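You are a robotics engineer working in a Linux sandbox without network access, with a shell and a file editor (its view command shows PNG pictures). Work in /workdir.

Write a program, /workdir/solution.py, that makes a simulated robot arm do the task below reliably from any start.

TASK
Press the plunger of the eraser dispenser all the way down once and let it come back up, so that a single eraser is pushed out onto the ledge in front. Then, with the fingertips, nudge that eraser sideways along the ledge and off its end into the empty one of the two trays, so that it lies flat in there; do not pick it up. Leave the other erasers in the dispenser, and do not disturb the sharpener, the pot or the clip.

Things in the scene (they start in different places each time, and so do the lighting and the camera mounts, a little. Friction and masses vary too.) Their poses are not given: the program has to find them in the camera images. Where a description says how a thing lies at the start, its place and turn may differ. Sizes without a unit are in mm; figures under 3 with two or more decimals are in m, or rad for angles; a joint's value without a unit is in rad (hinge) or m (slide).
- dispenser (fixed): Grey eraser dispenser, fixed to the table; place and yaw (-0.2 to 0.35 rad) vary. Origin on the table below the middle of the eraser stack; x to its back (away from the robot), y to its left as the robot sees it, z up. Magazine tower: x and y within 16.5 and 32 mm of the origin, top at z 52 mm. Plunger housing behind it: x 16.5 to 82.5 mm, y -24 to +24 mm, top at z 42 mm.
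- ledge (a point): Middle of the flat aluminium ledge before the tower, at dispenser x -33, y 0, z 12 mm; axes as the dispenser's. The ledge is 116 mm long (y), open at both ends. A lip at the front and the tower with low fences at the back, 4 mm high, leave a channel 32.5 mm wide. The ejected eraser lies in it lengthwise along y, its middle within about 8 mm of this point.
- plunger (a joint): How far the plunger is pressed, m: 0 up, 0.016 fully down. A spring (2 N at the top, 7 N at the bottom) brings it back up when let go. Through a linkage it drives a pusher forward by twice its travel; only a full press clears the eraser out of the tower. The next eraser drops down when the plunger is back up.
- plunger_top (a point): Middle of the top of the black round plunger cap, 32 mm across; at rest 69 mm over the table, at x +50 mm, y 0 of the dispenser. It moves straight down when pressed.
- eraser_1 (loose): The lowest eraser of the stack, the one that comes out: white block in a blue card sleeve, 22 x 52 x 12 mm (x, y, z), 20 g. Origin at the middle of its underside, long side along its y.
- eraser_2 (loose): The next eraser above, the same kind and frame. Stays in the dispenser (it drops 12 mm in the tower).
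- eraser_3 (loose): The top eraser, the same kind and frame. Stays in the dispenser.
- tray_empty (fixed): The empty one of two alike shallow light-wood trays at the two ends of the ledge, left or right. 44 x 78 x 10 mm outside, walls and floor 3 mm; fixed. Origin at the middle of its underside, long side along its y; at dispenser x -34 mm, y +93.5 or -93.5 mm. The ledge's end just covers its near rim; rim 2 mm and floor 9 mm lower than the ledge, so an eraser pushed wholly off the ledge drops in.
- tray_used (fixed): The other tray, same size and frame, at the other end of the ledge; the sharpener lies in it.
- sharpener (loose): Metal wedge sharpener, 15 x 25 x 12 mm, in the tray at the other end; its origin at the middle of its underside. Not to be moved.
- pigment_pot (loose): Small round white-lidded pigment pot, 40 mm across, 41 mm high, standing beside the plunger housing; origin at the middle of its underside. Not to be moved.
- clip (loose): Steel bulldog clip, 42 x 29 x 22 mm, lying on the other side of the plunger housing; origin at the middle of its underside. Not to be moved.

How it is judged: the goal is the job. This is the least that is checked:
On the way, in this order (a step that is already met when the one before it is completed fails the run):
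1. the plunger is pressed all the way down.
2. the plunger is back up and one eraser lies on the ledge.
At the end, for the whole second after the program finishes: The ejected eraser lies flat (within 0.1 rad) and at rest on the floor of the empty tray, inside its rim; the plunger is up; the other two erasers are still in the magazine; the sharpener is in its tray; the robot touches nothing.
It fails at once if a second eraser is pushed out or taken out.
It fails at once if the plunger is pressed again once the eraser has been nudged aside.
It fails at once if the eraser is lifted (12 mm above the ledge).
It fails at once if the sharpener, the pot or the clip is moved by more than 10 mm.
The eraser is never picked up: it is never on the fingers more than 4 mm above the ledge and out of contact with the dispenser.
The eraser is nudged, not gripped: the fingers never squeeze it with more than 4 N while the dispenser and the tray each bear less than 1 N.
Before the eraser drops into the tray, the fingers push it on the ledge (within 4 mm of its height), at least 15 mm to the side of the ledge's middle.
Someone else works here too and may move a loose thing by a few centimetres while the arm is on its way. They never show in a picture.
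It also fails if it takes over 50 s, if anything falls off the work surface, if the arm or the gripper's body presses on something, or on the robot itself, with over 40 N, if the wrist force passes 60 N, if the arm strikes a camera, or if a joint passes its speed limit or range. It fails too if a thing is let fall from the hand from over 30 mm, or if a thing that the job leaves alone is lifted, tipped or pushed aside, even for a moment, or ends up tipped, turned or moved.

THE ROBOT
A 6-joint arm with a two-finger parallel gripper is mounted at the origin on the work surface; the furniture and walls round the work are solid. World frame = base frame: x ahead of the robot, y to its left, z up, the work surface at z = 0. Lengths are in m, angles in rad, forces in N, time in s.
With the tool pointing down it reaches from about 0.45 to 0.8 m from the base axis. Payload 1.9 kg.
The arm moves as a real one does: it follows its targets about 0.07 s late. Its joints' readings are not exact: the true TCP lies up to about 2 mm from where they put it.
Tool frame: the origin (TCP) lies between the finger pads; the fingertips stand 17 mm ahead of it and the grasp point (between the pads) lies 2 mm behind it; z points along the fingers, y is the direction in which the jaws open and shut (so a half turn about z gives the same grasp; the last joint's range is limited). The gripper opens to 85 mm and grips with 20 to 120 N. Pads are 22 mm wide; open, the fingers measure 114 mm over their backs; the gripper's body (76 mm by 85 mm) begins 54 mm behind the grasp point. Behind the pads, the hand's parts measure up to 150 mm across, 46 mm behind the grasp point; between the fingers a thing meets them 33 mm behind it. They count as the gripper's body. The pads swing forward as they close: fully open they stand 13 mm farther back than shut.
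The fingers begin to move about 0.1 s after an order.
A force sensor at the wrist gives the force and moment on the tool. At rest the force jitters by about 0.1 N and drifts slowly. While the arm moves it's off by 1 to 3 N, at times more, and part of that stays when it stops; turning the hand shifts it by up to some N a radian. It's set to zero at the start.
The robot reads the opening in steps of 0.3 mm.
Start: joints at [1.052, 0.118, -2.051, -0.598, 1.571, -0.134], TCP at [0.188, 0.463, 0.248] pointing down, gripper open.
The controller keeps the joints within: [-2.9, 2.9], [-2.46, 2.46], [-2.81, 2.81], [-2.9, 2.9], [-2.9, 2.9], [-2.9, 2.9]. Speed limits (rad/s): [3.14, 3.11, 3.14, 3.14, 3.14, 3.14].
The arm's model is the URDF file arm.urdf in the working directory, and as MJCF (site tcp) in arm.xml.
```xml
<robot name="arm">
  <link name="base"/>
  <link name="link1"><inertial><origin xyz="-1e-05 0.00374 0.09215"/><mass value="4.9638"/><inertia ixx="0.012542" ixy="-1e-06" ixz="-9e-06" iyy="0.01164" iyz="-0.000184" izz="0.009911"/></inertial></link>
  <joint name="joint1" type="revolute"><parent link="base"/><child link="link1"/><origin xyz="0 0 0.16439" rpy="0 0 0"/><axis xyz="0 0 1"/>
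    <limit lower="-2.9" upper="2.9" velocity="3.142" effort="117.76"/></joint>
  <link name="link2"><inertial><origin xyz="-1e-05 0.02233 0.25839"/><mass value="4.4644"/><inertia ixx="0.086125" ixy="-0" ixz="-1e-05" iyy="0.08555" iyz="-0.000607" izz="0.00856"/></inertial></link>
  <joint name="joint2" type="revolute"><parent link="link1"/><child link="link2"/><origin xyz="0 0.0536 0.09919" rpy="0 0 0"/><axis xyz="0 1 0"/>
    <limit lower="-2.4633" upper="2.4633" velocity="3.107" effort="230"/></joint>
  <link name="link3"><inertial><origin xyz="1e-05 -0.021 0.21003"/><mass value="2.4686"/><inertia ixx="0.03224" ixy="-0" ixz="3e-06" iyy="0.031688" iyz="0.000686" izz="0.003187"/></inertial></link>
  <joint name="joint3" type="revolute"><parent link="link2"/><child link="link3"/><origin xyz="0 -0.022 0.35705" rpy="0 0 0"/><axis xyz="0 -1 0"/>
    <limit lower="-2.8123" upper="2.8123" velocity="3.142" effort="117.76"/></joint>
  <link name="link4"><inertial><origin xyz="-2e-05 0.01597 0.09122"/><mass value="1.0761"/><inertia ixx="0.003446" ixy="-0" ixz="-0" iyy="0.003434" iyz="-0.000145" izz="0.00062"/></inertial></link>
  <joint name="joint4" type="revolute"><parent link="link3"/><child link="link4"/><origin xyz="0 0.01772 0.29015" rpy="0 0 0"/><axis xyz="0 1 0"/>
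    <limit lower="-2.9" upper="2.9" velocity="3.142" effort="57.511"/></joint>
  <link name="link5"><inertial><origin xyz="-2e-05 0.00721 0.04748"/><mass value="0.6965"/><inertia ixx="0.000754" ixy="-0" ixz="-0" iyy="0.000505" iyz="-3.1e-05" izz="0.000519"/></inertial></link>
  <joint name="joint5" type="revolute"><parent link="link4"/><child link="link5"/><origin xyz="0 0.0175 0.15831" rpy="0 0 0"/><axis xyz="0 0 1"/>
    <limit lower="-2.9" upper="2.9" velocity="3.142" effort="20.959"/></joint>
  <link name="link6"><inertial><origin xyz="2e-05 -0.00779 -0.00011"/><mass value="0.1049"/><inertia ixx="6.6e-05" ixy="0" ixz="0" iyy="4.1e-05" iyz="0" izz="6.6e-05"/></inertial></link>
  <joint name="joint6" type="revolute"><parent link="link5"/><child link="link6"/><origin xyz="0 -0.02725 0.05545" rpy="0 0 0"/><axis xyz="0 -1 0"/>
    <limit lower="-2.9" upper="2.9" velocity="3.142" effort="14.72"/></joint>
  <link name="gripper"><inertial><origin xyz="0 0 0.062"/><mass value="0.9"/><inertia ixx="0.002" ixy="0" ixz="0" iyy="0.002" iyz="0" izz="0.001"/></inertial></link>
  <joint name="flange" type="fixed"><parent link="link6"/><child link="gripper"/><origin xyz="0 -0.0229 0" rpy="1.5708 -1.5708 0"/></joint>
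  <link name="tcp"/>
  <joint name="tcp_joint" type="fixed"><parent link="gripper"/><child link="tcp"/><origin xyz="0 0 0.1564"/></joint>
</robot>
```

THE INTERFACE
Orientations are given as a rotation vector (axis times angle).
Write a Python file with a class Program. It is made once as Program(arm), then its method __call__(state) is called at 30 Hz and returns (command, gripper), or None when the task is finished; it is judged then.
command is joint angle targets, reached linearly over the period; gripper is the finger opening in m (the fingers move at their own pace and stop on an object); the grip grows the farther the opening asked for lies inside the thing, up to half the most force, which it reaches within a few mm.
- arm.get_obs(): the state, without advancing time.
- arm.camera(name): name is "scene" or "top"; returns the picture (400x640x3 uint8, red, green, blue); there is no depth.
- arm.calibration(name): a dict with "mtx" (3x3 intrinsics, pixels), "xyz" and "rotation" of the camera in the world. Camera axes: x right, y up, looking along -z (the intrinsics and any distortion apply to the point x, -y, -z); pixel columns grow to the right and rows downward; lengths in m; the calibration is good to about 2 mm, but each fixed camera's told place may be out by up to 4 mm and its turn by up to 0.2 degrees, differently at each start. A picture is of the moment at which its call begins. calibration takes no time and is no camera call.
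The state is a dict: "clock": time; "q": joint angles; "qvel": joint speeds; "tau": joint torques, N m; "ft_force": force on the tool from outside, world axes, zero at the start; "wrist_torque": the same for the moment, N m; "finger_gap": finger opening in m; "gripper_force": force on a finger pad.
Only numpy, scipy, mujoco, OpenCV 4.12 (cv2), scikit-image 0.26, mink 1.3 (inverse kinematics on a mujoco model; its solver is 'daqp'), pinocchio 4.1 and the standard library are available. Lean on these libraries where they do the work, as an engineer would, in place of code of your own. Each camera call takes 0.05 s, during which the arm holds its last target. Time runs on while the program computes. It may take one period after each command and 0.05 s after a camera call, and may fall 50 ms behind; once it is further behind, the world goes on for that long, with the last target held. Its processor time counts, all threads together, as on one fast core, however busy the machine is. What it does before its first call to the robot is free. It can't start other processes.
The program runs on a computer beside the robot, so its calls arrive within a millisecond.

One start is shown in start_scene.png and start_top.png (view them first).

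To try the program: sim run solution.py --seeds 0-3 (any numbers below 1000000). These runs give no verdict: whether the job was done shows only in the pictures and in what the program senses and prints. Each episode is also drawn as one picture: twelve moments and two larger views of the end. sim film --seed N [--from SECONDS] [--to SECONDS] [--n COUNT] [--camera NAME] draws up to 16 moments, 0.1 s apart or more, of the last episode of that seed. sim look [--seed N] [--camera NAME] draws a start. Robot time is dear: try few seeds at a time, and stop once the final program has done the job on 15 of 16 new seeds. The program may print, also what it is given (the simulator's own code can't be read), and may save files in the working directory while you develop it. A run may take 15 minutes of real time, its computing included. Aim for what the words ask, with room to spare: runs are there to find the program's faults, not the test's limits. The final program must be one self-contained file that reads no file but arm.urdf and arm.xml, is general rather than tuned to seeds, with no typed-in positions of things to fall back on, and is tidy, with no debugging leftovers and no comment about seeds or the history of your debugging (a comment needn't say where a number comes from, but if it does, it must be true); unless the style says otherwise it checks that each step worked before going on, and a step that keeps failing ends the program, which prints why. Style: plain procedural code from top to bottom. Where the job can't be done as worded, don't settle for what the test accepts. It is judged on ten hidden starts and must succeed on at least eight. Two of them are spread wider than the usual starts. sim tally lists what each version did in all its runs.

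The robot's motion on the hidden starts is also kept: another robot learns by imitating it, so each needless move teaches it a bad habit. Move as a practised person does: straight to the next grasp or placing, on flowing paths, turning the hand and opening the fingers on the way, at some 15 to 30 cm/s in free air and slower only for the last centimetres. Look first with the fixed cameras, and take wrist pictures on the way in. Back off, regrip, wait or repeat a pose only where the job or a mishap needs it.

View /workdir/start_scene.png

View /workdir/start_top.png

```bash
cd /workdir; ls -la; cat arm.xml; sim --help; nproc
```

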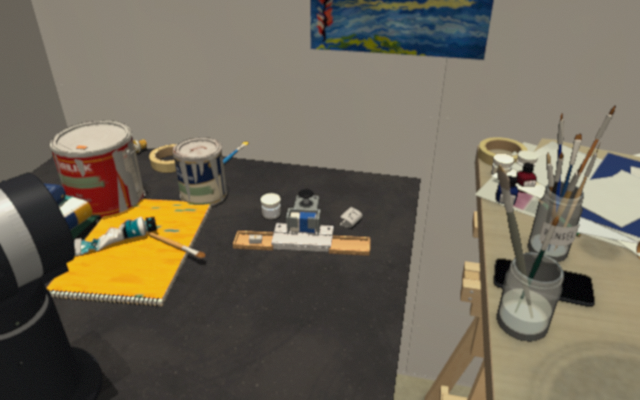

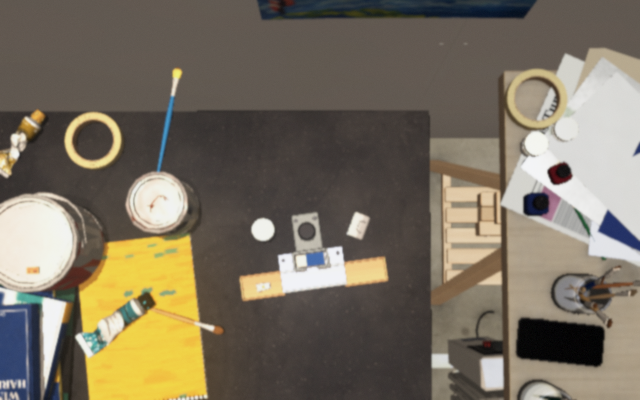

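```text
total 632
drwxr-xr-x  3 agent agent   4096 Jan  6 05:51 .
drwxr-xr-x 23 root  root    4096 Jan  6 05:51 ..
-rw-r--r--  1 agent agent   3038 Jan  1  1970 arm.urdf
-rw-r--r--  1 agent agent   2075 Jan  1  1970 arm.xml
drwxr-xr-x  2 agent agent   4096 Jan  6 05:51 pics
-rw-r--r--  1 agent agent 311090 Jan  1  1970 start_scene.png
-rw-r--r--  1 agent agent 313583 Jan  1  1970 start_top.png
<mujoco model="arm">
  <compiler angle="radian" eulerseq="XYZ"/>
  <worldbody>
    <body name="link1" pos="0 0 0.16439" euler="0 0 0">
      <joint name="joint1" axis="0 0 1" range="-2.9 2.9" armature="2.7"/>
      <inertial pos="-1e-05 0.00374 0.09215" mass="4.9638" fullinertia="0.012542 0.01164 0.009911 -1e-06 -9e-06 -0.000184"/>
      <body name="link2" pos="0 0.0536 0.09919" euler="0 0 0">
        <joint name="joint2" axis="0 1 0" range="-2.4633 2.4633" armature="7.08"/>
        <inertial pos="-1e-05 0.02233 0.25839" mass="4.4644" fullinertia="0.086125 0.08555 0.00856 -0 -1e-05 -0.000607"/>
        <body name="link3" pos="0 -0.022 0.35705" euler="0 0 0">
          <joint name="joint3" axis="0 -1 0" range="-2.8123 2.8123" armature="2.45"/>
          <inertial pos="1e-05 -0.021 0.21003" mass="2.4686" fullinertia="0.03224 0.031688 0.003187 -0 3e-06 0.000686"/>
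          <body name="link4" pos="0 0.01772 0.29015" euler="0 0 0">
            <joint name="joint4" axis="0 1 0" range="-2.9 2.9" armature="0.511"/>
            <inertial pos="-2e-05 0.01597 0.09122" mass="1.0761" fullinertia="0.003446 0.003434 0.00062 -0 -0 -0.000145"/>
            <body name="link5" pos="0 0.0175 0.15831" euler="0 0 0">
              <joint name="joint5" axis="0 0 1" range="-2.9 2.9" armature="0.273"/>
              <inertial pos="-2e-05 0.00721 0.04748" mass="0.6965" fullinertia="0.000754 0.000505 0.000519 -0 -0 -3.1e-05"/>
              <body name="link6" pos="0 -0.02725 0.05545" euler="0 0 0">
                <joint name="joint6" axis="0 -1 0" range="-2.9 2.9" armature="0.228"/>
                <inertial pos="2e-05 -0.00779 -0.00011" mass="0.1049" fullinertia="6.6e-05 4.1e-05 6.6e-05 0 0 0"/>
                <body name="gripper" pos="0 -0.0229 0" euler="1.5708 -1.5708 0">
                  <inertial pos="0 0 0.062" mass="0.9" diaginertia="0.002 0.002 0.001"/>
                  <site name="tcp" pos="0 0 0.1564"/>
                </body>
              </body>
            </body>
          </body>
        </body>
      </body>
    </body>
  </worldbody>
</mujoco>usage: sim [-h] {run,look,film,tally} ...

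positional arguments:
  {run,look,film,tally}

options:
  -h, --help            show this help message and exit
4
```

```bash
cd /workdir; sim run --help; sim look --help; sim film --help; sim tally; ls pics; python -c "
import cv2
a=cv2.imread('start_top.png')[190:320,225:405];b=cv2.imread('start_scene.png')[160:290,215:395]
import numpy as np
cv2.imwrite('z.png',cv2.resize(np.vstack([a,b]),None,fx=6,fy=6,interpolation=cv2.INTER_CUBIC))"
```

View /workdir/z.png

```text
usage: sim run [-h] [--seeds SEEDS] [--film] program

positional arguments:
  program

options:
  -h, --help     show this help message and exit
  --seeds SEEDS
  --film
usage: sim look [-h] [--seed SEED] [--camera CAMERA]

options:
  -h, --help       show this help message and exit
  --seed SEED
  --camera CAMERA
usage: sim film [-h] [--seed SEED] [--from START] [--to STOP] [--n N]
                [--camera CAMERA]

options:
  -h, --help       show this help message and exit
  --seed SEED
  --from START
  --to STOP
  --n N
  --camera CAMERA
no runs yet
```

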